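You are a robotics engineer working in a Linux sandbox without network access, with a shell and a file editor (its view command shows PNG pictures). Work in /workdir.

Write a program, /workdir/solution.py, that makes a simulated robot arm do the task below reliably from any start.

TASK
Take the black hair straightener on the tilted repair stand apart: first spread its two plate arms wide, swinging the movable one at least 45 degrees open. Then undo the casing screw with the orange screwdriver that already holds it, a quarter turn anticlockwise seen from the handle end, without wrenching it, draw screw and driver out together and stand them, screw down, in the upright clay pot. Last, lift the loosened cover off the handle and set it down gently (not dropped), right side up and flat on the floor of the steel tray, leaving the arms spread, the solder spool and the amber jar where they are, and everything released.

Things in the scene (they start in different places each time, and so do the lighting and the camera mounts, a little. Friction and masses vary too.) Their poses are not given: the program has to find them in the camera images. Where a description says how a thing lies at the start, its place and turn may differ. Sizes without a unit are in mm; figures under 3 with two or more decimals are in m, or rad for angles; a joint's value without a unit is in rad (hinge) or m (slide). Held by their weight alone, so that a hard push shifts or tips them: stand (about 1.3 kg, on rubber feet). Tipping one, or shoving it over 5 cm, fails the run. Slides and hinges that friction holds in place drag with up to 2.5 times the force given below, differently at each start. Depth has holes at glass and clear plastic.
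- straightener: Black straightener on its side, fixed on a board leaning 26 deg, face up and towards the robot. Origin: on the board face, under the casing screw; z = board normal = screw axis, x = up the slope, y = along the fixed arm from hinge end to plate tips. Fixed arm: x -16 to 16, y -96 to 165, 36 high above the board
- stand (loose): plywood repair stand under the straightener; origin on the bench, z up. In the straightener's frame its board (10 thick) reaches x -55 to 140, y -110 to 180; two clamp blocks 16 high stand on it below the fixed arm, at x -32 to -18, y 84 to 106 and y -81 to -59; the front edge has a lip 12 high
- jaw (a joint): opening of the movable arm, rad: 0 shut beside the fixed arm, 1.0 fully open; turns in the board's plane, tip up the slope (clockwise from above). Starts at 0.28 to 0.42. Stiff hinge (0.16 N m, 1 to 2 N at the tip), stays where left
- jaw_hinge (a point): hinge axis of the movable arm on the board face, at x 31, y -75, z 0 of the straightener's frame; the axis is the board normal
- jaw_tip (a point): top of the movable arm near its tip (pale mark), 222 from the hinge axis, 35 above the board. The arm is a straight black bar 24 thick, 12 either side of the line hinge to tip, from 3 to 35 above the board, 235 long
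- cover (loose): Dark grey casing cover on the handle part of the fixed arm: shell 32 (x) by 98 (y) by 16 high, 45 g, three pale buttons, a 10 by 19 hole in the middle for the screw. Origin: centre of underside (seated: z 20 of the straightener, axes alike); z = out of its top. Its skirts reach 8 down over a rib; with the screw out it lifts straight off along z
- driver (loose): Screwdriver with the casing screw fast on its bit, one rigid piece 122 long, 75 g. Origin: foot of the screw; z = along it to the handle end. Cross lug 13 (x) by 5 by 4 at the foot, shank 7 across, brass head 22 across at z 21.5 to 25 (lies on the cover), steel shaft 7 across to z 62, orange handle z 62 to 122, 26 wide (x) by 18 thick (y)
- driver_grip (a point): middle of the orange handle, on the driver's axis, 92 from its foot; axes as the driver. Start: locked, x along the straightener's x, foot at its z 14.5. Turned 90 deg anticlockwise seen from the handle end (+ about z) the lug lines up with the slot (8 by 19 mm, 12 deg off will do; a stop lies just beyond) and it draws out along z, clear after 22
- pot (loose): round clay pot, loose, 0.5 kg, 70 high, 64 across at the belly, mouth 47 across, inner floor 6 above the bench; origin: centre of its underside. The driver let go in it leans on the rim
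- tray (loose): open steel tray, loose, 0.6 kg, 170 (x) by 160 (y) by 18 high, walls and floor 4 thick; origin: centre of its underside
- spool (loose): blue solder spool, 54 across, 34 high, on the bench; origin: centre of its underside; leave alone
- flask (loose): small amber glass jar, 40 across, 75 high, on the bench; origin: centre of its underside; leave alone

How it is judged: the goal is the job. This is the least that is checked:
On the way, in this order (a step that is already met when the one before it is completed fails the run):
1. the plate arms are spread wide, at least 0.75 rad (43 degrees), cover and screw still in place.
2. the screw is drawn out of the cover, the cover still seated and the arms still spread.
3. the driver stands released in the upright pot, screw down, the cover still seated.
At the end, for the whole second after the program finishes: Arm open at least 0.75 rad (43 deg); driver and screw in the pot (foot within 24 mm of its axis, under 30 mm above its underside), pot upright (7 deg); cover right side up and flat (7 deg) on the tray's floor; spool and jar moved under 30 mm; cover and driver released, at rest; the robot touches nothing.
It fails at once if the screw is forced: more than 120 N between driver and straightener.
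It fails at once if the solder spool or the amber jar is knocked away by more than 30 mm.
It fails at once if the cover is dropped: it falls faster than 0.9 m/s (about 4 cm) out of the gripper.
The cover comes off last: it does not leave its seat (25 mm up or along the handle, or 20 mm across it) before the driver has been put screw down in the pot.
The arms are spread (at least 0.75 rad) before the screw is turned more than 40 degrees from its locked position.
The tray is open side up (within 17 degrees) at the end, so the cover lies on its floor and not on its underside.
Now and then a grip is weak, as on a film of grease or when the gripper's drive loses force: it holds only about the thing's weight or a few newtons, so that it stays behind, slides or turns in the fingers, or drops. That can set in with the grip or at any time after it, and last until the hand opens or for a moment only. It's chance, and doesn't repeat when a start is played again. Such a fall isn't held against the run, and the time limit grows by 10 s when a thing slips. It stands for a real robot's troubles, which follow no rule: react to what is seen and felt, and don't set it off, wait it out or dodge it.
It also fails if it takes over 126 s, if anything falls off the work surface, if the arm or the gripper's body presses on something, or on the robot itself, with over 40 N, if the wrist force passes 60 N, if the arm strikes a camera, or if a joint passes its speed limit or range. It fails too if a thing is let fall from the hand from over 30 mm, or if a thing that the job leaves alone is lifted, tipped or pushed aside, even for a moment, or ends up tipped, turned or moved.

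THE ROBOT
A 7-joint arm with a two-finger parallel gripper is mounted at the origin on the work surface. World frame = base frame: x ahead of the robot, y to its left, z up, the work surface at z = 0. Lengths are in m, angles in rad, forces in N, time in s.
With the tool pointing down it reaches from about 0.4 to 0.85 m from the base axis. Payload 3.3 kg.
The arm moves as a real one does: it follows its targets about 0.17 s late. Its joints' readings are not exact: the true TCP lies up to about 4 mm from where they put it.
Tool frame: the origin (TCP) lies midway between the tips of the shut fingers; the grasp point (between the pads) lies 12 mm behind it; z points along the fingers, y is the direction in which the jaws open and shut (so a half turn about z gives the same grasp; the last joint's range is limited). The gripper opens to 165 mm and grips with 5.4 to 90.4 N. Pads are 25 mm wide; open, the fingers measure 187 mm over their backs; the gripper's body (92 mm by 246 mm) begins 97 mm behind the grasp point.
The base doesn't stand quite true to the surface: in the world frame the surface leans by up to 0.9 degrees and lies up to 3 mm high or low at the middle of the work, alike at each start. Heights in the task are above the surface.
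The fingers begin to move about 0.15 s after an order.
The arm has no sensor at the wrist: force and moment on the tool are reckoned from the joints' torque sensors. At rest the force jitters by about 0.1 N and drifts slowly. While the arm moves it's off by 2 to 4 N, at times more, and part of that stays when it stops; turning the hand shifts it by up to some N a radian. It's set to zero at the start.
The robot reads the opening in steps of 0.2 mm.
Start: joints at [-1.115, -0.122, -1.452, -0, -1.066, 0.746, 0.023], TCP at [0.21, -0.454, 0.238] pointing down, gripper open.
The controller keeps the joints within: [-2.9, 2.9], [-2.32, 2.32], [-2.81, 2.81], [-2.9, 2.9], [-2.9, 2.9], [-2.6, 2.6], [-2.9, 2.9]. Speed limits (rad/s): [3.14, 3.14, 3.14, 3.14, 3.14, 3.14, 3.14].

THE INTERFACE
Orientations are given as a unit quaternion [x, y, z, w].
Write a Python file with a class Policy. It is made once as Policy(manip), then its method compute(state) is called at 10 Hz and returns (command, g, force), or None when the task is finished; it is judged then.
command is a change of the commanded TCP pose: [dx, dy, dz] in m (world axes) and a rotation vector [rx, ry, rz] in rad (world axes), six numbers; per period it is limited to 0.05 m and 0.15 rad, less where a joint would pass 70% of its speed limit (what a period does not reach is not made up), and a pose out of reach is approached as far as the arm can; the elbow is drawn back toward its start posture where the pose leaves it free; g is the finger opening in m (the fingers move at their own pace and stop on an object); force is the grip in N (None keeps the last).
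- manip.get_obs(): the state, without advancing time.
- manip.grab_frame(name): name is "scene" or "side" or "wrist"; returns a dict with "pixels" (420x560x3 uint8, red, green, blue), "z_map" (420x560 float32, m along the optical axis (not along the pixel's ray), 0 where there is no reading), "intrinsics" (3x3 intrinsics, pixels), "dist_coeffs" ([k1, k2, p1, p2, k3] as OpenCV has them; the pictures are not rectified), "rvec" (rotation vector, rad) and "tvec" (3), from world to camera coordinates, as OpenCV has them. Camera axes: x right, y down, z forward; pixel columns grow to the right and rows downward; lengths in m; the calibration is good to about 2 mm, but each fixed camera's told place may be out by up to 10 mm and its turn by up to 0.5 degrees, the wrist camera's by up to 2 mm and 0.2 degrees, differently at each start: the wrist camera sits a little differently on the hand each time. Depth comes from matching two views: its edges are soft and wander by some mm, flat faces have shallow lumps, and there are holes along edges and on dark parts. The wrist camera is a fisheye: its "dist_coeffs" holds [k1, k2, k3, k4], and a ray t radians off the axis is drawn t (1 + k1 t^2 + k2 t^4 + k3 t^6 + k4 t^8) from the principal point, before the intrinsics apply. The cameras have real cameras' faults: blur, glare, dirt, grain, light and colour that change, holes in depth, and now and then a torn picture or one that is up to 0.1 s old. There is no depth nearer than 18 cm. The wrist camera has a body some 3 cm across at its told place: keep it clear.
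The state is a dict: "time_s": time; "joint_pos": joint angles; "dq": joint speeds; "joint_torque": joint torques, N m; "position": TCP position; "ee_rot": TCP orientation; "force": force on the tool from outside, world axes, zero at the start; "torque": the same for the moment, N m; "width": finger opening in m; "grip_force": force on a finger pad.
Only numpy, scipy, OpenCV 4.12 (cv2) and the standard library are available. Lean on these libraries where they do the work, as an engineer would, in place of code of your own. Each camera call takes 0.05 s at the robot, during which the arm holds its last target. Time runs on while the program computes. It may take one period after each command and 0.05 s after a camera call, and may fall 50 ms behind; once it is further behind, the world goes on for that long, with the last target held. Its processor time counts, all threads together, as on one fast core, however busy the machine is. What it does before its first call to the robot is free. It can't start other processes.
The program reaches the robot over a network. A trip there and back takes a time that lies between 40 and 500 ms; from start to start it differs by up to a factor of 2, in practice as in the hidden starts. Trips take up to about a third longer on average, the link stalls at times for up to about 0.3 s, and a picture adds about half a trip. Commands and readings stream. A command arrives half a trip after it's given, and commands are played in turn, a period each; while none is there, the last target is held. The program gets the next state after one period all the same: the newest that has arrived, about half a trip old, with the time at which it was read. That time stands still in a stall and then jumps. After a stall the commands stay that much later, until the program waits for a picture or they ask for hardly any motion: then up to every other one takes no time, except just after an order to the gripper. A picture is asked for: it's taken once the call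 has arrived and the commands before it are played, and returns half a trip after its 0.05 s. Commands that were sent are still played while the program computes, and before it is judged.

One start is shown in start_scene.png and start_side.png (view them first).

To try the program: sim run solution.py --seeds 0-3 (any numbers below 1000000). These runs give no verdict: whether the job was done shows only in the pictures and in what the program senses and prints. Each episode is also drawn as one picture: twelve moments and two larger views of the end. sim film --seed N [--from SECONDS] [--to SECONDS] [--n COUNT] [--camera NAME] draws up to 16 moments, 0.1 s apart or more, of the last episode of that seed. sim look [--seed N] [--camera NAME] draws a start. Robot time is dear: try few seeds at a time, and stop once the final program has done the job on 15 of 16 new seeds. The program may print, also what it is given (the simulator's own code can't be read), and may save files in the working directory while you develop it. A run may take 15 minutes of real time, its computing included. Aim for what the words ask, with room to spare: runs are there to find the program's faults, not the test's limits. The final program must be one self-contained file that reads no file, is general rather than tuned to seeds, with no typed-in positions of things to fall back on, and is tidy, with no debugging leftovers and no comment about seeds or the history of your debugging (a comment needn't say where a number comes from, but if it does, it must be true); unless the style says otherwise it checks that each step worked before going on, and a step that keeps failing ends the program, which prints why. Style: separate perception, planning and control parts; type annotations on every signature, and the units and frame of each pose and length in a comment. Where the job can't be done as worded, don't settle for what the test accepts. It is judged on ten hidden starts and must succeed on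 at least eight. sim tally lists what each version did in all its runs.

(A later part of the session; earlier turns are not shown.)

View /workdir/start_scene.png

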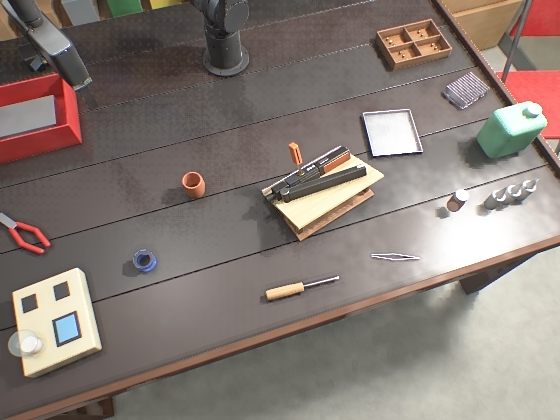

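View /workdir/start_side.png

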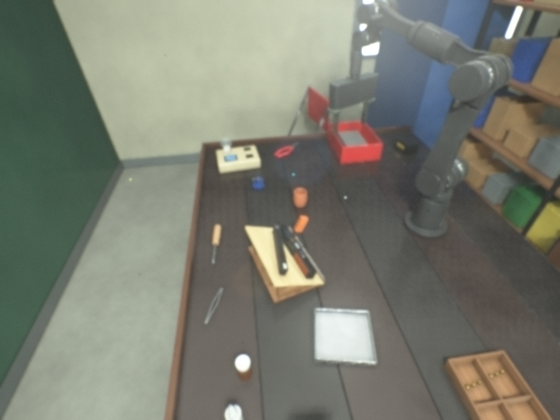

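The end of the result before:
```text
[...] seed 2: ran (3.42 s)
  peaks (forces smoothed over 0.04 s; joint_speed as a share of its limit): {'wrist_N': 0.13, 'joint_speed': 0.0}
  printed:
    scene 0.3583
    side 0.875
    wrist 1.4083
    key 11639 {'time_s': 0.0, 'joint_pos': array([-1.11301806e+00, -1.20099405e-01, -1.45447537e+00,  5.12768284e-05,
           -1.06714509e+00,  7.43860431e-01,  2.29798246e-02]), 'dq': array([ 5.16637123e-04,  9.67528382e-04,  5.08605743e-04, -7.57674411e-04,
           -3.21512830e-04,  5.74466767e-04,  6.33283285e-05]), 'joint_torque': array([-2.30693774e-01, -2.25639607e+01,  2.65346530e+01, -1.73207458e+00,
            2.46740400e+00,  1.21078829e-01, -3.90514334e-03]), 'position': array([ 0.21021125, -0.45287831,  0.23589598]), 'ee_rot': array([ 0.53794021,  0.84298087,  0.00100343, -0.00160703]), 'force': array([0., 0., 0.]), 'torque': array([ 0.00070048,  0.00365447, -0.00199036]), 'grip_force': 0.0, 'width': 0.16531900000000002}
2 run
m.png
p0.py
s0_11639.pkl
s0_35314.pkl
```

```bash
cd /workdir; cat > dev/a0.py <<'E'
import pickle,glob,numpy as np,cv2
from scipy.spatial.transform import Rotation as R
np.set_printoptions(precision=4,suppress=True)
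rows=[]
for f in glob.glob('dev/s0_*'):
    d=pickle.load(open(f,'rb')); st=d['st']; row=[]
    for n in ['scene','side','wrist']:
        c=d[n]; Rc=R.from_rotvec(np.ravel(c['rvec'])).as_matrix(); p=-Rc.T@np.ravel(c['tvec'])
        print(n,list(c),c['intrinsics'].ravel(),c['dist_coeffs'],p,Rc[2])
        if n=='wrist':
            Rt=R.from_quat(st['ee_rot']).as_matrix(); print(Rt,'\n',Rt.T@(p-st['position']),'\n',Rt.T@Rc.T)
        z=c['z_map']; im=cv2.applyColorMap(np.clip(z/(2 if n!='wrist' else .8)*255,0,255).astype('u1'),cv2.COLORMAP_TURBO); im[z==0]=0; row.append(im)
    rows.append(np.hstack(row))
cv2.imwrite('dev/m.png',np.vstack(rows))
E
python3 dev/a0.py
```

View /workdir/dev/m.png

```text
scene ['pixels', 'z_map', 'intrinsics', 'dist_coeffs', 'rvec', 'tvec'] [430.6225   0.     276.805    0.     430.6225 189.9875   0.       0.
   1.    ] [0. 0. 0. 0. 0.] [ 1.1427 -0.216   1.1114] [-0.4711  0.1936 -0.8606]
side ['pixels', 'z_map', 'intrinsics', 'dist_coeffs', 'rvec', 'tvec'] [305.6667   0.     282.9067   0.     305.6667 213.       0.       0.
   1.    ] [0. 0. 0. 0. 0.] [0.6772 0.874  0.8522] [-0.0737 -0.7585 -0.6475]
wrist ['pixels', 'z_map', 'intrinsics', 'dist_coeffs', 'rvec', 'tvec'] [133.4375   0.     280.375    0.     133.175  207.4437   0.       0.
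   1.    ] [ 0.1013 -0.0175  0.      0.    ] [ 0.2432 -0.5204  0.4458] [-0.0966  0.2076 -0.9734]
[[-0.4212  0.907  -0.0016]
 [ 0.907   0.4212  0.0034]
 [ 0.0038 -0.0001 -1.    ]] 
 [-0.0743  0.0015 -0.2102] 
 [[-0.0014  0.9743  0.2253]
 [-1.     -0.0014 -0.0001]
 [ 0.0002 -0.2253  0.9743]]
scene ['pixels', 'z_map', 'intrinsics', 'dist_coeffs', 'rvec', 'tvec'] [430.6225   0.     276.805    0.     430.6225 189.9875   0.       0.
   1.    ] [0. 0. 0. 0. 0.] [ 1.156  -0.1865  1.1356] [-0.4685  0.1512 -0.8704]
side ['pixels', 'z_map', 'intrinsics', 'dist_coeffs', 'rvec', 'tvec'] [305.6667   0.     282.9067   0.     305.6667 213.       0.       0.
   1.    ] [0. 0. 0. 0. 0.] [0.6743 0.8803 0.8747] [-0.0487 -0.755  -0.6539]
wrist ['pixels', 'z_map', 'intrinsics', 'dist_coeffs', 'rvec', 'tvec'] [133.4375   0.     280.375    0.     133.175  207.4437   0.       0.
   1.    ] [ 0.1013 -0.0175  0.      0.    ] [ 0.2432 -0.5204  0.4458] [-0.0966  0.2076 -0.9734]
[[-0.4212  0.9069 -0.0016]
 [ 0.9069  0.4212  0.0034]
 [ 0.0038 -0.     -1.    ]] 
 [-0.0743  0.0015 -0.2102] 
 [[-0.0013  0.9743  0.2253]
 [-1.     -0.0013 -0.0002]
 [ 0.0002 -0.2253  0.9743]]
```

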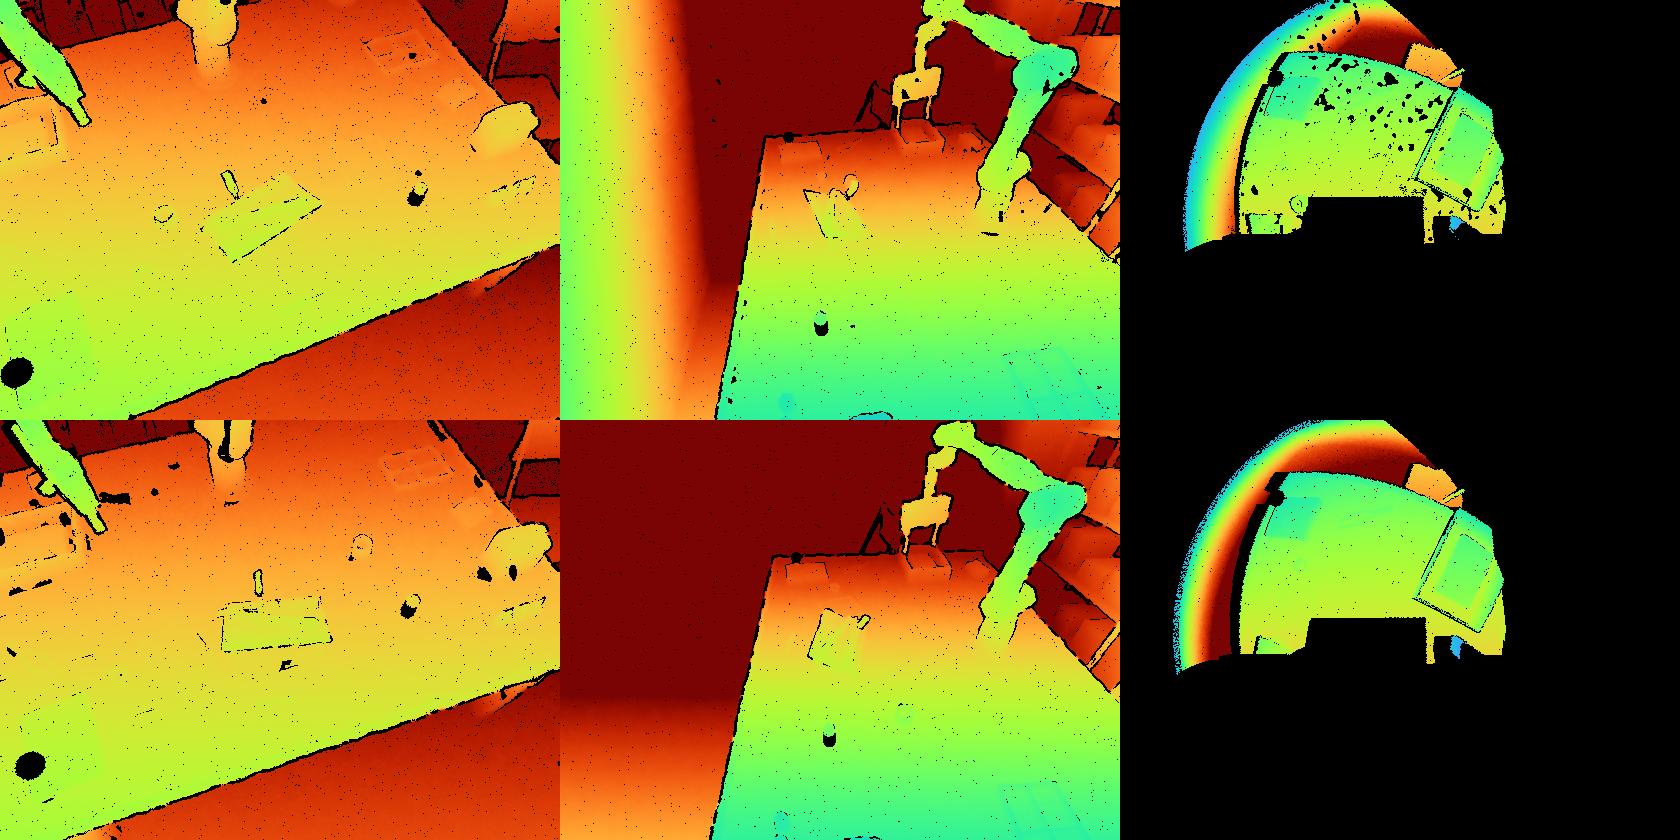

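```bash
cd /workdir; cat > dev/u.py <<'E'
import pickle,glob,numpy as np,cv2
from scipy.spatial.transform import Rotation as R
np.set_printoptions(precision=4,suppress=True,linewidth=160)
def cloud(c):
    K=c['intrinsics'];v,u=np.mgrid[:420,:560];x=(u-K[0,2])/K[0,0];y=(v-K[1,2])/K[1,1]
    if len(c['dist_coeffs'])==4:
        k=c['dist_coeffs'];t=np.linspace(0,1.5,500);r=np.hypot(x,y)+1e-9;th=np.interp(r,t*(1+k[0]*t**2+k[1]*t**4),t);x=x*np.tan(th)/r;y=y*np.tan(th)/r
    z=c['z_map'];Rc=R.from_rotvec(np.ravel(c['rvec'])).as_matrix()
    return (np.dstack([x*z,y*z,z])-np.ravel(c['tvec']))@Rc, z>0
def top(P,C,x0,x1,y0,y1,res,z0,z1,rad=1):
    H=int((x1-x0)/res);W=int((y1-y0)/res);a=np.zeros((H,W,3),'u1');b=a.copy()
    o=np.argsort(P[:,2]);P=P[o];C=C[o]
    col=cv2.applyColorMap(np.clip((P[:,2]-z0)/(z1-z0)*255,0,255).astype('u1')[:,None],cv2.COLORMAP_TURBO)[:,0]
    for di in range(-rad,rad+1):
      for dj in range(-rad,rad+1):
        i=((x1-P[:,0])/res).astype(int)+di;j=((y1-P[:,1])/res).astype(int)+dj;m=(i>=0)&(i<H)&(j>=0)&(j<W)
        a[i[m],j[m]]=C[m][:,::-1];b[i[m],j[m]]=col[m]
    return a,b
E
cat > dev/a1.py <<'E'
from u import *
rows=[]
for f in sorted(glob.glob('s0_*')):
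    d=pickle.load(open(f,'rb'))
    for n in ['scene','side']:
        P,m=cloud(d[n]);m&=P[...,2]<.3
        rows.append(np.hstack(top(P[m],d[n]['pixels'][m],.25,.85,-.6,.6,.0016,-.02,.08)))
cv2.imwrite('m.png',np.vstack(rows))
E
cd dev; python3 a1.py
```

View /workdir/dev/m.png

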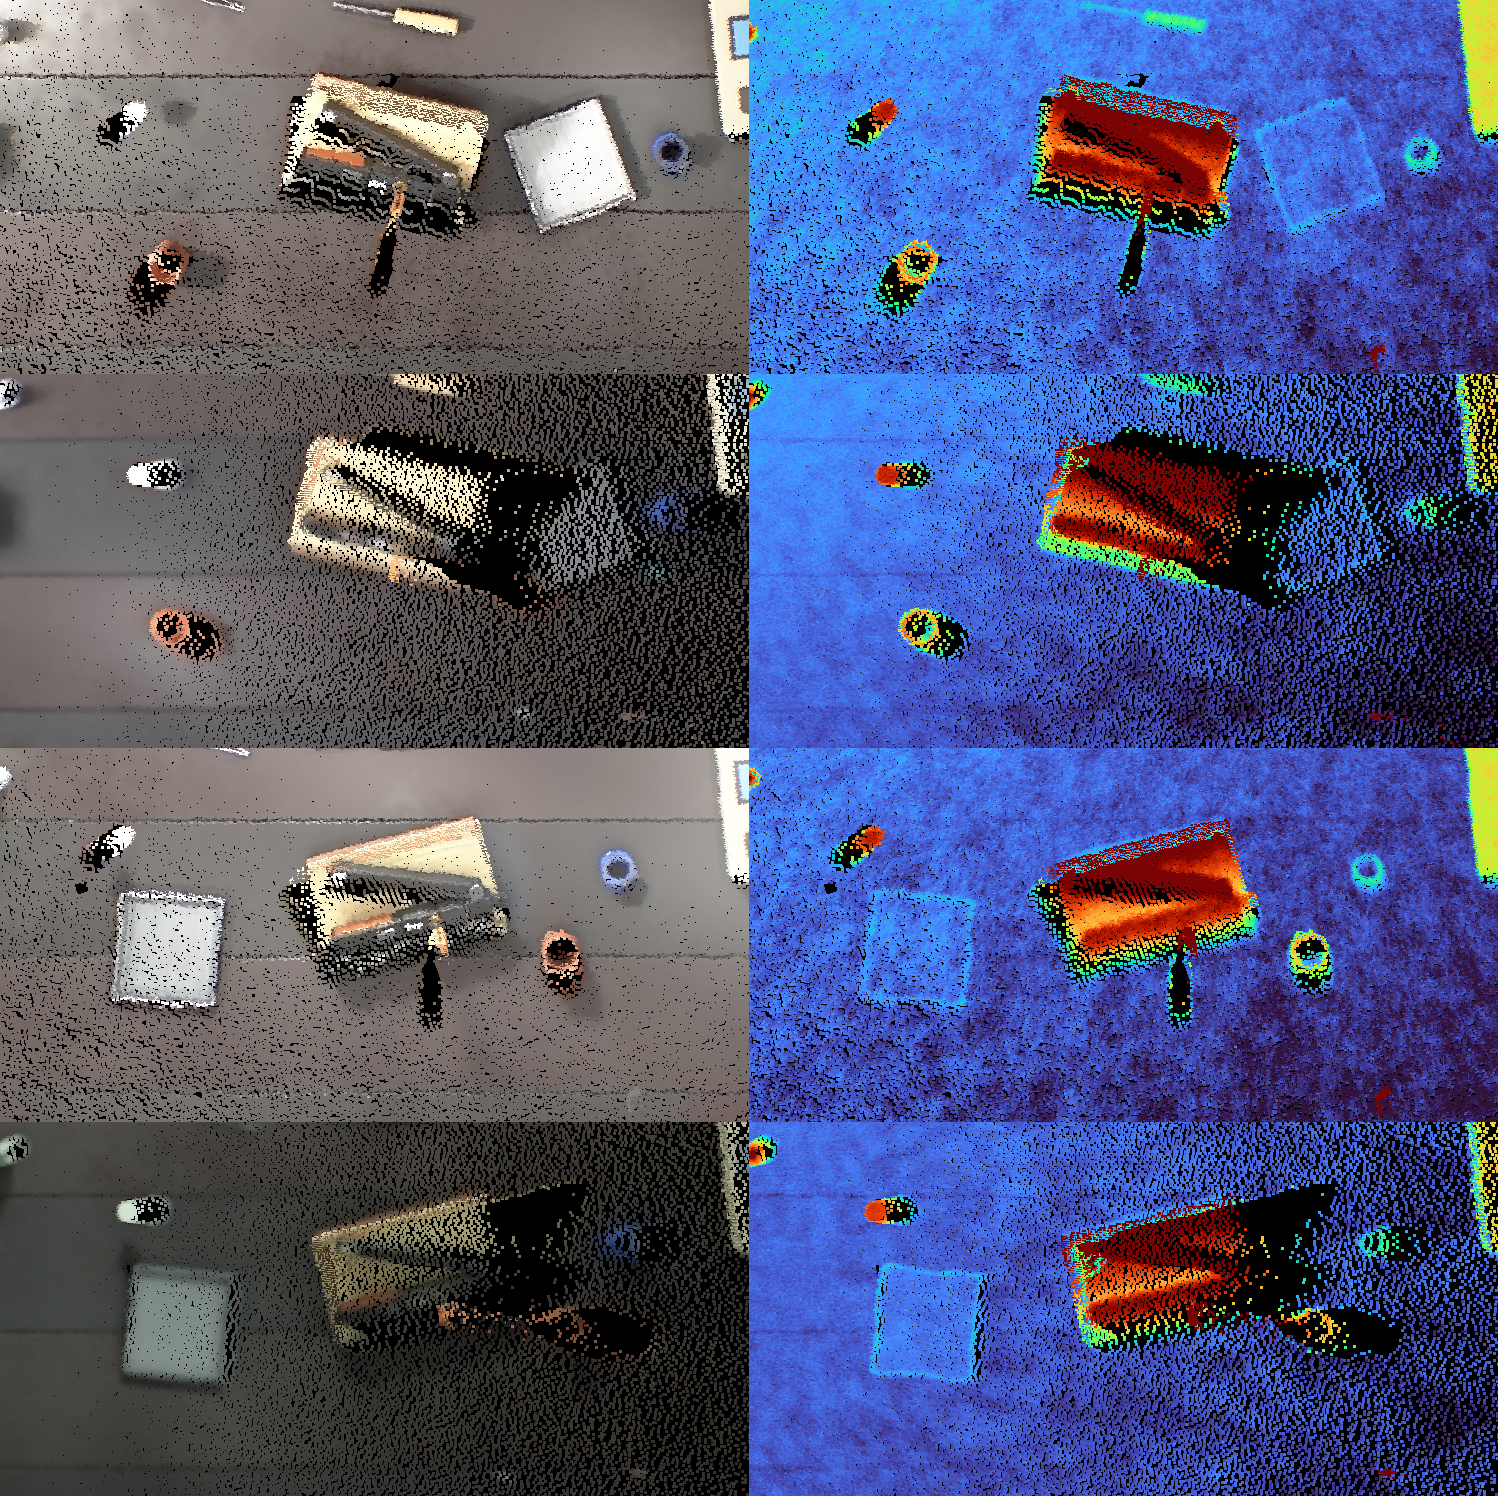

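```bash
cd /workdir/dev; cat > coarse.py <<'E'
def coarse(c):
    P,m=cloud(c);r=np.hypot(P[...,0],P[...,1]);m&=(r>.3)&(r<.92)&(P[...,0]>.2)&(P[...,2]<.19)&(P[...,2]>-.05)
    p=P[m];A=np.c_[p[:,:2],np.ones(len(p))];k=abs(p[:,2])<.03
    for t in(.01,.005,.004): w=np.linalg.lstsq(A[k],p[k,2],rcond=None)[0];k=abs(p[:,2]-A@w)<t
    h=P[...,2]-P[...,:2]@w[:2]-w[2]
    n,l,s,_=cv2.connectedComponentsWithStats((m&(h>.025)).astype('u1'));q=P[l==1+np.argmax(s[1:,4])]
    best=(0,)
    for yaw in np.radians(np.arange(-60,60,1.)):
        Rs=R.from_euler('ZY',[yaw,-np.radians(26)]).as_matrix();d=q@Rs[:,2]
        hh,e=np.histogram(d,np.arange(d.min(),d.max(),.001));hh=np.convolve(hh,np.ones(5),'same');i=hh.argmax()
        if hh[i]>best[0]:best=(hh[i],yaw,Rs,e[i])
    _,yaw,Rs,d=best;L=q@Rs;b=L[abs(L[:,2]-d)<.004]
    o=Rs@[np.percentile(b[:,0],99)-.14,np.percentile(b[:,1],[1,99]).mean()-.035,d]
    print('plane',w,'yaw',yaw,o);return Rs,o
E
cat u.py coarse.py > t.py; echo "
for f in glob.glob('s0_*'): coarse(pickle.load(open(f,'rb'))['scene']);coarse(pickle.load(open(f,'rb'))['side'])" >> t.py; python3 t.py
cat u.py coarse.py > p1.py; cat >> p1.py <<'E'
class Policy:
    def __init__(s,m): s.m=m;s.gen=None;s.g=.08;s.log=[];s.fr=[]
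    def compute(s,st):
        s.st=st
        if s.gen is None: s.p=st['position'].copy();s.R=R.from_quat(st['ee_rot']);s.gen=s.run()
        s.log.append((st,s.p.copy(),s.R.as_quat(),s.g))
        return next(s.gen,None)
    def to(s,p,Rm,v=.3,w=1.):
        p0=s.p.copy();R0=s.R;rv=(R.from_matrix(Rm)*R0.inv()).as_rotvec()
        n=int(max(np.linalg.norm(p-p0)/v,np.linalg.norm(rv)/w)*15)+3
        for i in range(1,n+1):
            a=i/n;a=a*a*(3-2*a);pn=p0+a*(p-p0);Rn=R.from_rotvec(a*rv)*R0
            c=np.r_[pn-s.p,(Rn*s.R.inv()).as_rotvec()];s.p=pn;s.R=Rn;yield c,s.g,30
    def wait(s,n):
        for i in range(n): yield np.zeros(6),s.g,30
    def snap(s):
        yield from s.wait(6);f=s.m.grab_frame('wrist');st=s.m.get_obs();s.fr.append((f,st))
        Rc=R.from_rotvec(np.ravel(f['rvec'])).as_matrix();Rt=R.from_quat(st['ee_rot']).as_matrix()
        print(round(st['time_s'],1),'err',st['position']-s.p,'cam',Rt.T@(-Rc.T@f['tvec']-st['position']),'F',st['force'],'q',st['joint_pos'])
    def run(s):
        c=s.m.grab_frame('scene');Rs,o=coarse(c)
        T=lambda a:Rs@R.from_euler('z',a,degrees=True).as_matrix()@np.diag([-1.,1,-1])
        yield from s.to(o+Rs@[-.08,.03,.17],T(0));yield from s.snap()
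        yield from s.to(o+Rs@[0,0,.16],T(0));yield from s.snap()
        yield from s.to(o+Rs@[0,0,.10],T(0));yield from s.snap();s.fr.append((s.m.grab_frame('side'),s.st))
        yield from s.to(o+Rs@[0,0,.10],T(90));yield from s.snap()
        yield from s.to(o+Rs@[0,0,.17],T(90));s.g=0
        yield from s.to(o+Rs@[0.03,-.1,.17],T(90));yield from s.snap();s.fr.append((s.m.grab_frame('side'),s.st))
        pickle.dump((c,Rs,o,s.fr,s.log),open(f'/workdir/dev/s1_{int(o[0]*1e4)}.pkl','wb'))
E
cd ..; sim run dev/p1.py --seeds 1-1
```

```text
plane [ 0.0105  0.0079 -0.0172] yaw 0.2617993877991494 [ 0.5909 -0.0937  0.039 ]
plane [ 0.0055  0.0014 -0.0124] yaw 0.24434609527920614 [ 0.5838 -0.0961  0.0411]
plane [ 0.0097  0.011  -0.0122] yaw -0.20943951023931956 [ 0.5687 -0.0465  0.0441]
plane [ 0.0156  0.0065 -0.0171] yaw -0.22689280275926285 [ 0.5826 -0.0401  0.0419]
seed 1: ran (15.97 s)
  peaks (forces smoothed over 0.04 s; joint_speed as a share of its limit): {'wrist_N': 1.95, 'joint_speed': 0.29}
  printed:
    plane [ 0.0105  0.0079 -0.0172] yaw 0.2617993877991494 [ 0.5909 -0.0937  0.039 ]
    3.8 err [-0.0005 -0.0011  0.0027] cam [-0.0743  0.0015 -0.2104] F [-0.6702  6.6477  1.0047] q [-0.5736 -0.663  -2.0672  0.3373 -1.0853  0.3411 -0.8296]
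    5.6 err [-0.0005 -0.001   0.0026] cam [-0.0743  0.0016 -0.2102] F [-0.2219  5.8737  2.7048] q [-0.4651 -0.4423 -1.8914  0.3056 -0.9816  0.3687 -0.7404]
    7.3 err [-0.0002 -0.0006  0.0028] cam [-0.0743  0.0015 -0.2103] F [0.8192 6.3343 2.3218] q [-0.4169 -0.3706 -1.9462  0.3007 -0.9154  0.2994 -0.7328]
    11.5 err [-0.0011 -0.0008  0.0017] cam [-0.0743  0.0017 -0.2099] F [-2.3886  6.9373 -0.608 ] q [-0.4174 -0.3705 -1.9492  0.3007 -0.8961  0.3228 -2.3039]
    14.0 err [0.0003 0.0003 0.0029] cam [-0.0747  0.0015 -0.2101] F [-3.9642  8.596  -0.7969] q [-0.593  -0.2146 -1.6846  0.3475 -0.9023  0.4746 -2.4432]
seed 1 drawn, picture: /workdir/pics/film_3_1.png
1 run
```

```bash
cd /workdir/dev; cat > a2.py <<'E'
from u import *
c,Rs,o,fr,log=pickle.load(open(glob.glob('s1_*')[0],'rb'))
I=[cv2.resize(f['pixels'][60:270,140:420,::-1],None,fx=3,fy=3,interpolation=cv2.INTER_CUBIC) for f,_ in fr]
cv2.imwrite('m.png',np.vstack([np.hstack(I[:2]),np.hstack([I[2],I[4]]),np.hstack(I[5:7])]))
rows=[]
for i in [0,1,4,5]:
    f=fr[i][0];P,m=cloud(f);L=(P[m]-o)@Rs
    rows.append(np.vstack(top(L,f['pixels'][m],-.1,.2,-.15,.22,.0008,-.01,.05,2)))
cv2.imwrite('m2.png',np.hstack(rows))
for st,p,q,g in log: print(round(st['time_s'],2),(st['position']-p)*1e3,(R.from_quat(st['ee_rot'])*R.from_quat(q).inv()).as_rotvec(),st['force'].round(1),st['torque'].round(2),round(st['width'],4),round(st['grip_force'],1))
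E
python3 a2.py
```

View /workdir/dev/m.png

View /workdir/dev/m2.png

```text
0.0 [0. 0. 0.] [0. 0. 0.] [0. 0. 0.] [ 0.   -0.01  0.  ] 0.1653 0.0
0.42 [-1.1689 -1.7663  0.3909] [ 0.0011  0.0023 -0.0069] [-0.   0.4 -0.2] [0.   0.01 0.  ] 0.1653 0.0
0.5 [-4.5609 -6.8706  1.5503] [ 0.0042  0.0088 -0.027 ] [-0.1  0.2  0.1] [ 0.02 -0.    0.01] 0.1653 0.0
0.62 [ -9.9359 -15.043    3.4052] [ 0.009   0.0193 -0.0589] [ 0.   0.3 -0.1] [0.02 0.   0.01] 0.1653 0.0
0.68 [-17.1518 -25.9565   5.8585] [ 0.0155  0.0333 -0.1016] [-0.3  0.2 -0. ] [ 0.02 -0.    0.  ] 0.1653 0.0
0.79 [-25.9918 -39.0684   9.4117] [ 0.0225  0.0498 -0.1519] [-0.5  0.5 -0.1] [-0.01  0.02  0.03] 0.1595 0.0
0.89 [-35.6613 -53.5832  13.2243] [ 0.0288  0.0668 -0.2079] [-0.6  0.5 -0.1] [-0.01  0.04  0.  ] 0.1365 0.0
1.0 [-44.9932 -66.7179  16.5182] [ 0.0351  0.0816 -0.2581] [-2.4  0.4  1.4] [0.04 0.19 0.06] 0.1083 0.0
1.05 [-54.6422 -81.7177  20.1436] [ 0.0445  0.1004 -0.3171] [-0.4 -0.9  1.2] [0.05 0.07 0.02] 0.0951 0.0
1.21 [-56.4886 -85.3121  21.5526] [ 0.0476  0.1051 -0.3319] [0.4 0.8 1.6] [ 0.16  0.09 -0.07] 0.0805 0.0
1.32 [-60.3635 -89.3621  22.9752] [ 0.0539  0.1141 -0.3524] [0.8 0.6 2.1] [ 0.16  0.11 -0.11] 0.08 0.0
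1.38 [ -69.7675 -103.0033   26.1171] [ 0.0631  0.1326 -0.407 ] [-0.   0.6  1.9] [ 0.18  0.18 -0.03] 0.08 0.0
1.52 [-67.2785 -99.6574  25.4663] [ 0.0609  0.1278 -0.3932] [1.4 1.2 1. ] [ 0.14  0.16 -0.15] 0.08 0.0
1.62 [ -69.2597 -102.7019   26.1874] [ 0.063   0.1317 -0.405 ] [1.3 1.9 0.8] [ 0.17  0.19 -0.19] 0.08 0.0
1.7 [ -73.6312 -109.3645   27.6861] [ 0.0672  0.1402 -0.4309] [1.  1.3 0.5] [ 0.13  0.22 -0.15] 0.08 0.0
1.82 [ -70.2985 -104.4223   26.5551] [ 0.0644  0.1337 -0.4111] [-1.1  2.2  0.7] [ 0.16  0.36 -0.03] 0.08 0.0
1.92 [ -70.5267 -104.788    26.5948] [ 0.0649  0.1343 -0.4124] [0.9 1.2 2. ] [ 0.21  0.4  -0.12] 0.08 0.0
2.01 [ -70.2181 -104.0144   26.1781] [ 0.0628  0.1342 -0.4074] [1.6 3.7 2. ] [ 0.32  0.43 -0.25] 0.08 0.0
2.1 [ -68.5118 -101.292    25.452 ] [ 0.0605  0.1315 -0.3954] [ 0.8  3.2 -0.5] [ 0.12  0.33 -0.21] 0.08 0.0
2.19 [-65.5919 -96.8582  24.4189] [ 0.0581  0.1261 -0.378 ] [ 0.6  3.5 -0.8] [ 0.12  0.39 -0.22] 0.08 0.0
2.28 [-62.0282 -90.8897  22.9518] [ 0.0546  0.119  -0.3542] [-0.1  4.7  1.1] [ 0.24  0.57 -0.25] 0.08 0.0
2.42 [-52.5891 -74.4159  18.8398] [ 0.0458  0.1008 -0.2899] [0.3 5.5 1.7] [ 0.3   0.64 -0.33] 0.08 0.0
2.5 [-47.7788 -67.0419  17.1203] [ 0.0412  0.0912 -0.2606] [-0.8  5.1 -0. ] [ 0.21  0.61 -0.27] 0.08 0.0
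2.59 [-40.7611 -56.2036  14.6054] [ 0.0349  0.0773 -0.218 ] [0.4 5.9 0.1] [ 0.22  0.59 -0.36] 0.08 0.0
2.72 [-29.3837 -38.6376  10.5738] [ 0.0246  0.0548 -0.1492] [0.  6.3 0.1] [ 0.24  0.61 -0.37] 0.08 0.0
2.83 [-20.2599 -24.5228   7.3316] [ 0.0164  0.0368 -0.0942] [0.1 6.  0.6] [ 0.2   0.68 -0.34] 0.08 0.0
2.92 [-12.6542 -14.5173   5.277 ] [ 0.0105  0.0214 -0.0554] [-1.2  5.4  0.3] [ 0.15  0.74 -0.28] 0.08 0.0
2.98 [ -9.4483 -10.7146   4.5231] [ 0.0081  0.0149 -0.0403] [-1.3  5.5  1.5] [ 0.17  0.83 -0.3 ] 0.08 0.0
3.05 [-5.7544 -6.2239  3.6803] [ 0.0052  0.0073 -0.0227] [0.4 5.9 2. ] [ 0.2   0.77 -0.33] 0.08 0.0
3.22 [-1.7807 -1.9231  2.997 ] [ 0.0019 -0.0012 -0.005 ] [-0.1  6.2  1.9] [ 0.19  0.81 -0.36] 0.08 0.0
3.33 [-1.0056 -1.4503  2.9811] [ 0.0012 -0.003  -0.0026] [-0.6  5.9  1.8] [ 0.18  0.82 -0.37] 0.08 0.0
3.92 [-5.0098 -0.5725  1.2066] [ 0.0017 -0.0036 -0.0018] [-0.5  6.5  1.4] [ 0.22  0.79 -0.42] 0.08 0.0
4.02 [-16.6396   0.7984  -2.5496] [ 0.0018 -0.0035 -0.0017] [-0.8  6.7  1.3] [ 0.21  0.8  -0.42] 0.08 0.0
4.1 [-32.5306   2.6026  -7.6601] [ 0.0018 -0.0035 -0.0017] [-0.8  6.7  1. ] [ 0.22  0.79 -0.44] 0.08 0.0
4.22 [-49.8349   4.5914 -13.2716] [ 0.0018 -0.0034 -0.0016] [-1.   6.8  1.4] [ 0.23  0.79 -0.43] 0.08 0.0
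4.33 [-64.5785   6.6502 -19.6965] [ 0.0046 -0.0009 -0.0029] [-2.7  7.7  0.4] [ 0.27  0.99 -0.4 ] 0.08 0.0
4.43 [-69.4772   6.0802 -21.2624] [ 0.0044 -0.0015 -0.006 ] [-2.7  5.6 -0.9] [ 0.12  0.84 -0.37] 0.08 0.0
4.52 [-64.1627   5.494  -18.9044] [ 0.0042 -0.0025 -0.006 ] [-1.3  5.  -0.1] [ 0.11  0.77 -0.29] 0.08 0.0
4.63 [-46.8119   3.5246 -12.9545] [ 0.0037 -0.0033 -0.0052] [-1.2  5.1  1.6] [ 0.12  0.88 -0.3 ] 0.08 0.0
4.71 [-34.7872   2.2474  -9.0634] [ 0.0036 -0.0036 -0.005 ] [-0.3  6.1 -0.1] [ 0.19  0.69 -0.42] 0.08 0.0
4.81 [-19.7567   1.164   -4.3301] [ 0.0036 -0.0041 -0.0041] [0.9 6.5 2.3] [ 0.2   0.74 -0.45] 0.08 0.0
4.92 [-7.9457  1.2623 -0.686 ] [ 0.0037 -0.0043 -0.0011] [0.2 5.2 2.2] [ 0.15  0.77 -0.3 ] 0.08 0.0
5.03 [-2.6678  0.1841  1.1499] [ 0.0027 -0.0035 -0.0006] [0.4 4.6 2.2] [ 0.09  0.77 -0.3 ] 0.08 0.0
5.12 [-1.5354 -0.1971  1.6766] [ 0.0025 -0.0029 -0.0009] [0.1 5.3 2.4] [ 0.15  0.82 -0.34] 0.08 0.0
5.73 [-2.3981 -1.4957  6.5834] [ 0.0019 -0.0034 -0.0018] [-0.3  5.9  2.9] [ 0.18  0.88 -0.37] 0.08 0.0
5.85 [-7.1149 -2.7409 16.5565] [ 0.0019 -0.0034 -0.0017] [-0.3  5.8  2.9] [ 0.18  0.88 -0.36] 0.08 0.0
5.96 [-13.1977  -4.3959  29.5427] [ 0.0019 -0.0034 -0.0018] [-0.4  5.9  3. ] [ 0.18  0.88 -0.37] 0.08 0.0
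6.05 [-18.9376  -6.0748  42.2262] [ 0.0018 -0.0033 -0.0017] [-0.2  5.7  3.2] [ 0.16  0.9  -0.36] 0.08 0.0
6.13 [-22.4514  -7.2813  51.6513] [ 0.0013 -0.0042 -0.0015] [-1.   6.1  3.2] [ 0.19  0.9  -0.36] 0.08 0.0
6.25 [-20.5625  -7.9991  50.3767] [ 0.0003 -0.0068 -0.0029] [-1.8  6.3  3.9] [ 0.21  0.93 -0.39] 0.08 0.0
6.32 [-18.0902  -7.7495  43.5811] [ 0.0007 -0.0058 -0.0042] [-2.4  6.9  2.5] [ 0.24  0.94 -0.44] 0.08 0.0
6.44 [-11.9585  -5.7289  27.9182] [ 0.0021 -0.0038 -0.0051] [-0.7  6.6  2.1] [ 0.22  0.88 -0.41] 0.08 0.0
6.54 [-6.9642 -2.9993 15.9666] [ 0.0026 -0.0025 -0.0027] [1.6 6.1 0.7] [ 0.17  0.68 -0.41] 0.08 0.0
6.64 [-3.2823  0.0574  7.7163] [ 0.0029 -0.0019  0.0014] [2.8 8.9 1.8] [ 0.42  0.64 -0.34] 0.08 0.0
6.73 [-1.5912  0.0623  4.2488] [ 0.0022 -0.0023  0.0011] [0.6 6.1 1.8] [ 0.19  0.8  -0.41] 0.08 0.0
6.85 [-0.5661 -0.2485  3.2017] [ 0.0018 -0.0034  0.    ] [0.7 6.8 2.2] [ 0.22  0.79 -0.44] 0.08 0.0
7.86 [-0.3428 -1.1031  2.6406] [ 0.0045 -0.0031 -0.008 ] [1.  6.4 2.5] [ 0.22  0.8  -0.42] 0.08 0.0
8.01 [-0.3374 -1.1364  2.6597] [ 0.0129 -0.0009 -0.0257] [0.9 6.5 2.6] [ 0.22  0.79 -0.42] 0.08 0.0
8.1 [-0.3579 -1.1478  2.6339] [ 0.0263  0.0028 -0.054 ] [0.9 6.4 2.7] [ 0.21  0.79 -0.42] 0.08 0.0
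8.22 [-0.3451 -1.122   2.656 ] [ 0.044   0.0075 -0.0914] [0.9 6.7 2.4] [ 0.22  0.79 -0.43] 0.08 0.0
8.3 [-0.3453 -1.1086  2.6531] [ 0.0649  0.0131 -0.1354] [0.6 6.2 2.8] [ 0.2   0.82 -0.41] 0.08 0.0
8.4 [-0.4198 -1.1082  2.5812] [ 0.088   0.0196 -0.1839] [0.6 6.3 2.7] [ 0.21  0.83 -0.44] 0.08 0.0
8.5 [-0.5154 -1.0434  2.4577] [ 0.1086  0.0254 -0.2272] [0.3 6.3 2.9] [ 0.2   0.86 -0.41] 0.08 0.0
8.59 [-0.5582 -1.0898  2.387 ] [ 0.1286  0.031  -0.2694] [-0.2  6.4  2.8] [ 0.2   0.87 -0.41] 0.08 0.0
8.7 [-0.5937 -1.1274  2.2525] [ 0.1442  0.0355 -0.3022] [-0.9  6.   2.6] [ 0.16  0.89 -0.39] 0.08 0.0
8.8 [-0.6389 -1.2014  2.1719] [ 0.1587  0.0396 -0.3327] [-0.8  7.3  2.3] [ 0.24  0.88 -0.48] 0.08 0.0
8.91 [-0.6987 -1.2853  2.0391] [ 0.1685  0.0426 -0.3535] [-1.7  6.3  2.8] [ 0.16  0.96 -0.41] 0.08 0.0
9.02 [-0.7584 -1.3696  1.9296] [ 0.1756  0.0449 -0.3684] [-1.   6.3  1.1] [ 0.18  0.81 -0.4 ] 0.08 0.0
9.12 [-0.8241 -1.4329  1.8093] [ 0.1826  0.0472 -0.383 ] [-1.1  5.4  1.8] [ 0.1   0.85 -0.34] 0.08 0.0
9.21 [-0.8585 -1.5091  1.7112] [ 0.1897  0.0495 -0.3981] [-0.8  6.5  3. ] [ 0.11  0.88 -0.39] 0.08 0.0
9.31 [-0.8675 -1.5498  1.665 ] [ 0.1915  0.0503 -0.4017] [-1.7  8.9  1.3] [ 0.29  0.85 -0.54] 0.08 0.0
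9.42 [-0.9233 -1.6107  1.5814] [ 0.1887  0.05   -0.3956] [-2.   7.8  0.8] [ 0.22  0.82 -0.47] 0.08 0.0
9.51 [-0.9544 -1.6077  1.5132] [ 0.1899  0.0508 -0.3979] [-1.2  7.4  1.8] [ 0.13  0.82 -0.4 ] 0.08 0.0
9.59 [-0.9641 -1.6488  1.4883] [ 0.192   0.0516 -0.4023] [-1.7  8.9  1.9] [ 0.2   0.84 -0.47] 0.08 0.0
9.72 [-0.9521 -1.6935  1.4794] [ 0.173   0.0469 -0.3616] [-1.9  8.7  2.4] [ 0.13  0.86 -0.44] 0.08 0.0
9.82 [-0.9782 -1.6899  1.4406] [ 0.1675  0.0457 -0.3497] [-4.3  8.1  1.9] [ 0.1   0.94 -0.53] 0.08 0.0
9.93 [-0.9621 -1.742   1.4786] [ 0.1536  0.0422 -0.32  ] [-5.   7.9  0.4] [ 0.18  0.91 -0.53] 0.08 0.0
10.03 [-0.9493 -1.7591  1.4968] [ 0.1406  0.0389 -0.2922] [-4.3  7.4  0. ] [ 0.16  0.86 -0.45] 0.08 0.0
10.12 [-0.9378 -1.783   1.5161] [ 0.1255  0.0349 -0.2598] [-3.7  7.4  1.1] [ 0.07  0.83 -0.37] 0.08 0.0
10.22 [-0.9134 -1.7817  1.5448] [ 0.1105  0.031  -0.2278] [-2.1  6.7 -0.4] [ 0.11  0.75 -0.23] 0.08 0.0
10.3 [-0.9191 -1.8112  1.5814] [ 0.0951  0.0269 -0.195 ] [-3.   7.3 -0.7] [ 0.16  0.77 -0.26] 0.08 0.0
10.41 [-0.9013 -1.832   1.6055] [ 0.0705  0.0203 -0.1424] [-3.5  6.9  0.5] [ 0.04  0.79 -0.27] 0.08 0.0
10.52 [-0.9181 -1.8396  1.6096] [ 0.0472  0.0141 -0.0927] [-3.   8.6  1.1] [ 0.05  0.77 -0.2 ] 0.08 0.0
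10.62 [-0.9562 -1.8263  1.5942] [ 0.0299  0.0095 -0.0558] [-2.9  8.3 -0.4] [ 0.12  0.76 -0.18] 0.08 0.0
10.69 [-0.9451 -1.8016  1.5974] [ 0.0199  0.0068 -0.0345] [-3.7  7.9 -0.6] [ 0.13  0.79 -0.22] 0.08 0.0
10.75 [-0.9554 -1.794   1.5965] [ 0.0143  0.0052 -0.0224] [-3.3  7.4 -0.4] [ 0.09  0.77 -0.2 ] 0.08 0.0
10.91 [-0.9328 -1.7584  1.6004] [ 0.0064  0.0031 -0.0056] [-2.8  7.7 -0.2] [ 0.08  0.75 -0.15] 0.08 0.0
11.03 [-0.8893 -1.5225  1.5889] [ 0.0049  0.0027 -0.0019] [-2.5  7.9 -0.4] [ 0.11  0.75 -0.12] 0.08 0.0
11.59 [ 1.3563 -0.3498 -2.6002] [0.0041 0.0019 0.    ] [-2.5  7.  -0.8] [ 0.12  0.74 -0.11] 0.08 0.0
11.72 [  7.0013   1.0436 -13.9623] [0.0039 0.0015 0.    ] [-2.7  6.9 -1.2] [ 0.15  0.76 -0.14] 0.08 0.0
11.8 [ 14.1862   2.9619 -29.0096] [0.0039 0.0014 0.    ] [-2.9  6.8 -1.5] [ 0.17  0.77 -0.16] 0.08 0.0
11.9 [ 21.3043   4.8894 -44.0288] [0.0039 0.0014 0.0001] [-2.7  6.7 -1.7] [ 0.13  0.77 -0.15] 0.08 0.0
12.04 [ 25.1769   6.3175 -52.0606] [0.0038 0.0014 0.0009] [-2.2  6.1 -2.2] [ 0.11  0.77 -0.16] 0.08 0.0
12.14 [ 23.2843   6.0285 -48.5876] [0.0043 0.0021 0.0011] [-3.2  6.7 -2.3] [ 0.13  0.79 -0.19] 0.08 0.0
12.24 [ 15.5477   7.9951 -36.1836] [0.004  0.0013 0.0008] [-4.4  8.3 -1.2] [ 0.17  0.82 -0.27] 0.08 0.0
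12.34 [  3.4965  15.9533 -23.16  ] [ 0.0035 -0.      0.0002] [-4.   6.7 -0.2] [ 0.07  0.79 -0.25] 0.08 0.0
12.43 [ -9.4093  28.5946 -14.668 ] [ 0.003  -0.001  -0.0005] [-5.4  7.3  1.6] [ 0.04  0.81 -0.31] 0.08 0.0
12.54 [-23.6111  42.8493  -8.4923] [ 0.0032 -0.0005 -0.0025] [-5.7  8.   1.3] [ 0.03  0.85 -0.29] 0.08 0.0
12.63 [-34.2335  57.6257  -7.4511] [ 0.0033 -0.     -0.0021] [-6.6  9.3  1.7] [ 0.04  0.91 -0.29] 0.079 0.0
12.73 [-40.4797  69.5013  -7.3318] [0.005  0.0013 0.0028] [-6.7 11.   1.7] [ 0.17  0.9  -0.27] 0.0596 0.0
12.85 [-39.5471  67.1497  -6.9037] [0.0044 0.0018 0.0023] [-4.7  9.4 -0.4] [ 0.18  0.84 -0.24] 0.0297 0.0
12.92 [-36.3577  61.7228  -6.0178] [0.0042 0.0017 0.0018] [-4.4  8.2 -1.2] [ 0.21  0.83 -0.23] 0.0119 0.0
13.05 [-24.4541  41.0437  -3.0644] [0.004  0.0018 0.0011] [-4.9  7.8  0.2] [ 0.05  0.81 -0.29] 0.0006 0.0
13.12 [-18.4764  30.7076  -1.5592] [0.0039 0.0016 0.0009] [-4.9  7.4 -1. ] [ 0.14  0.82 -0.33] 0.0004 0.0
13.24 [-9.2661 12.7114  0.7316] [ 0.0038  0.0012 -0.002 ] [-3.9  8.1 -0.5] [ 0.11  0.75 -0.3 ] 0.0004 0.0
13.35 [-4.3219  2.7794  1.8719] [ 0.0033  0.0011 -0.0034] [-3.4  7.6  0.6] [-0.01  0.74 -0.27] 0.0004 0.0
13.43 [-2.4513  0.1938  2.1892] [ 0.004   0.0015 -0.0023] [-3.8  7.7  0.7] [-0.    0.76 -0.25] 0.0004 0.0
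13.53 [-1.4698 -0.593   2.3753] [ 0.0045  0.0017 -0.001 ] [-3.8  8.3  0.8] [ 0.02  0.77 -0.22] 0.0004 0.0
```

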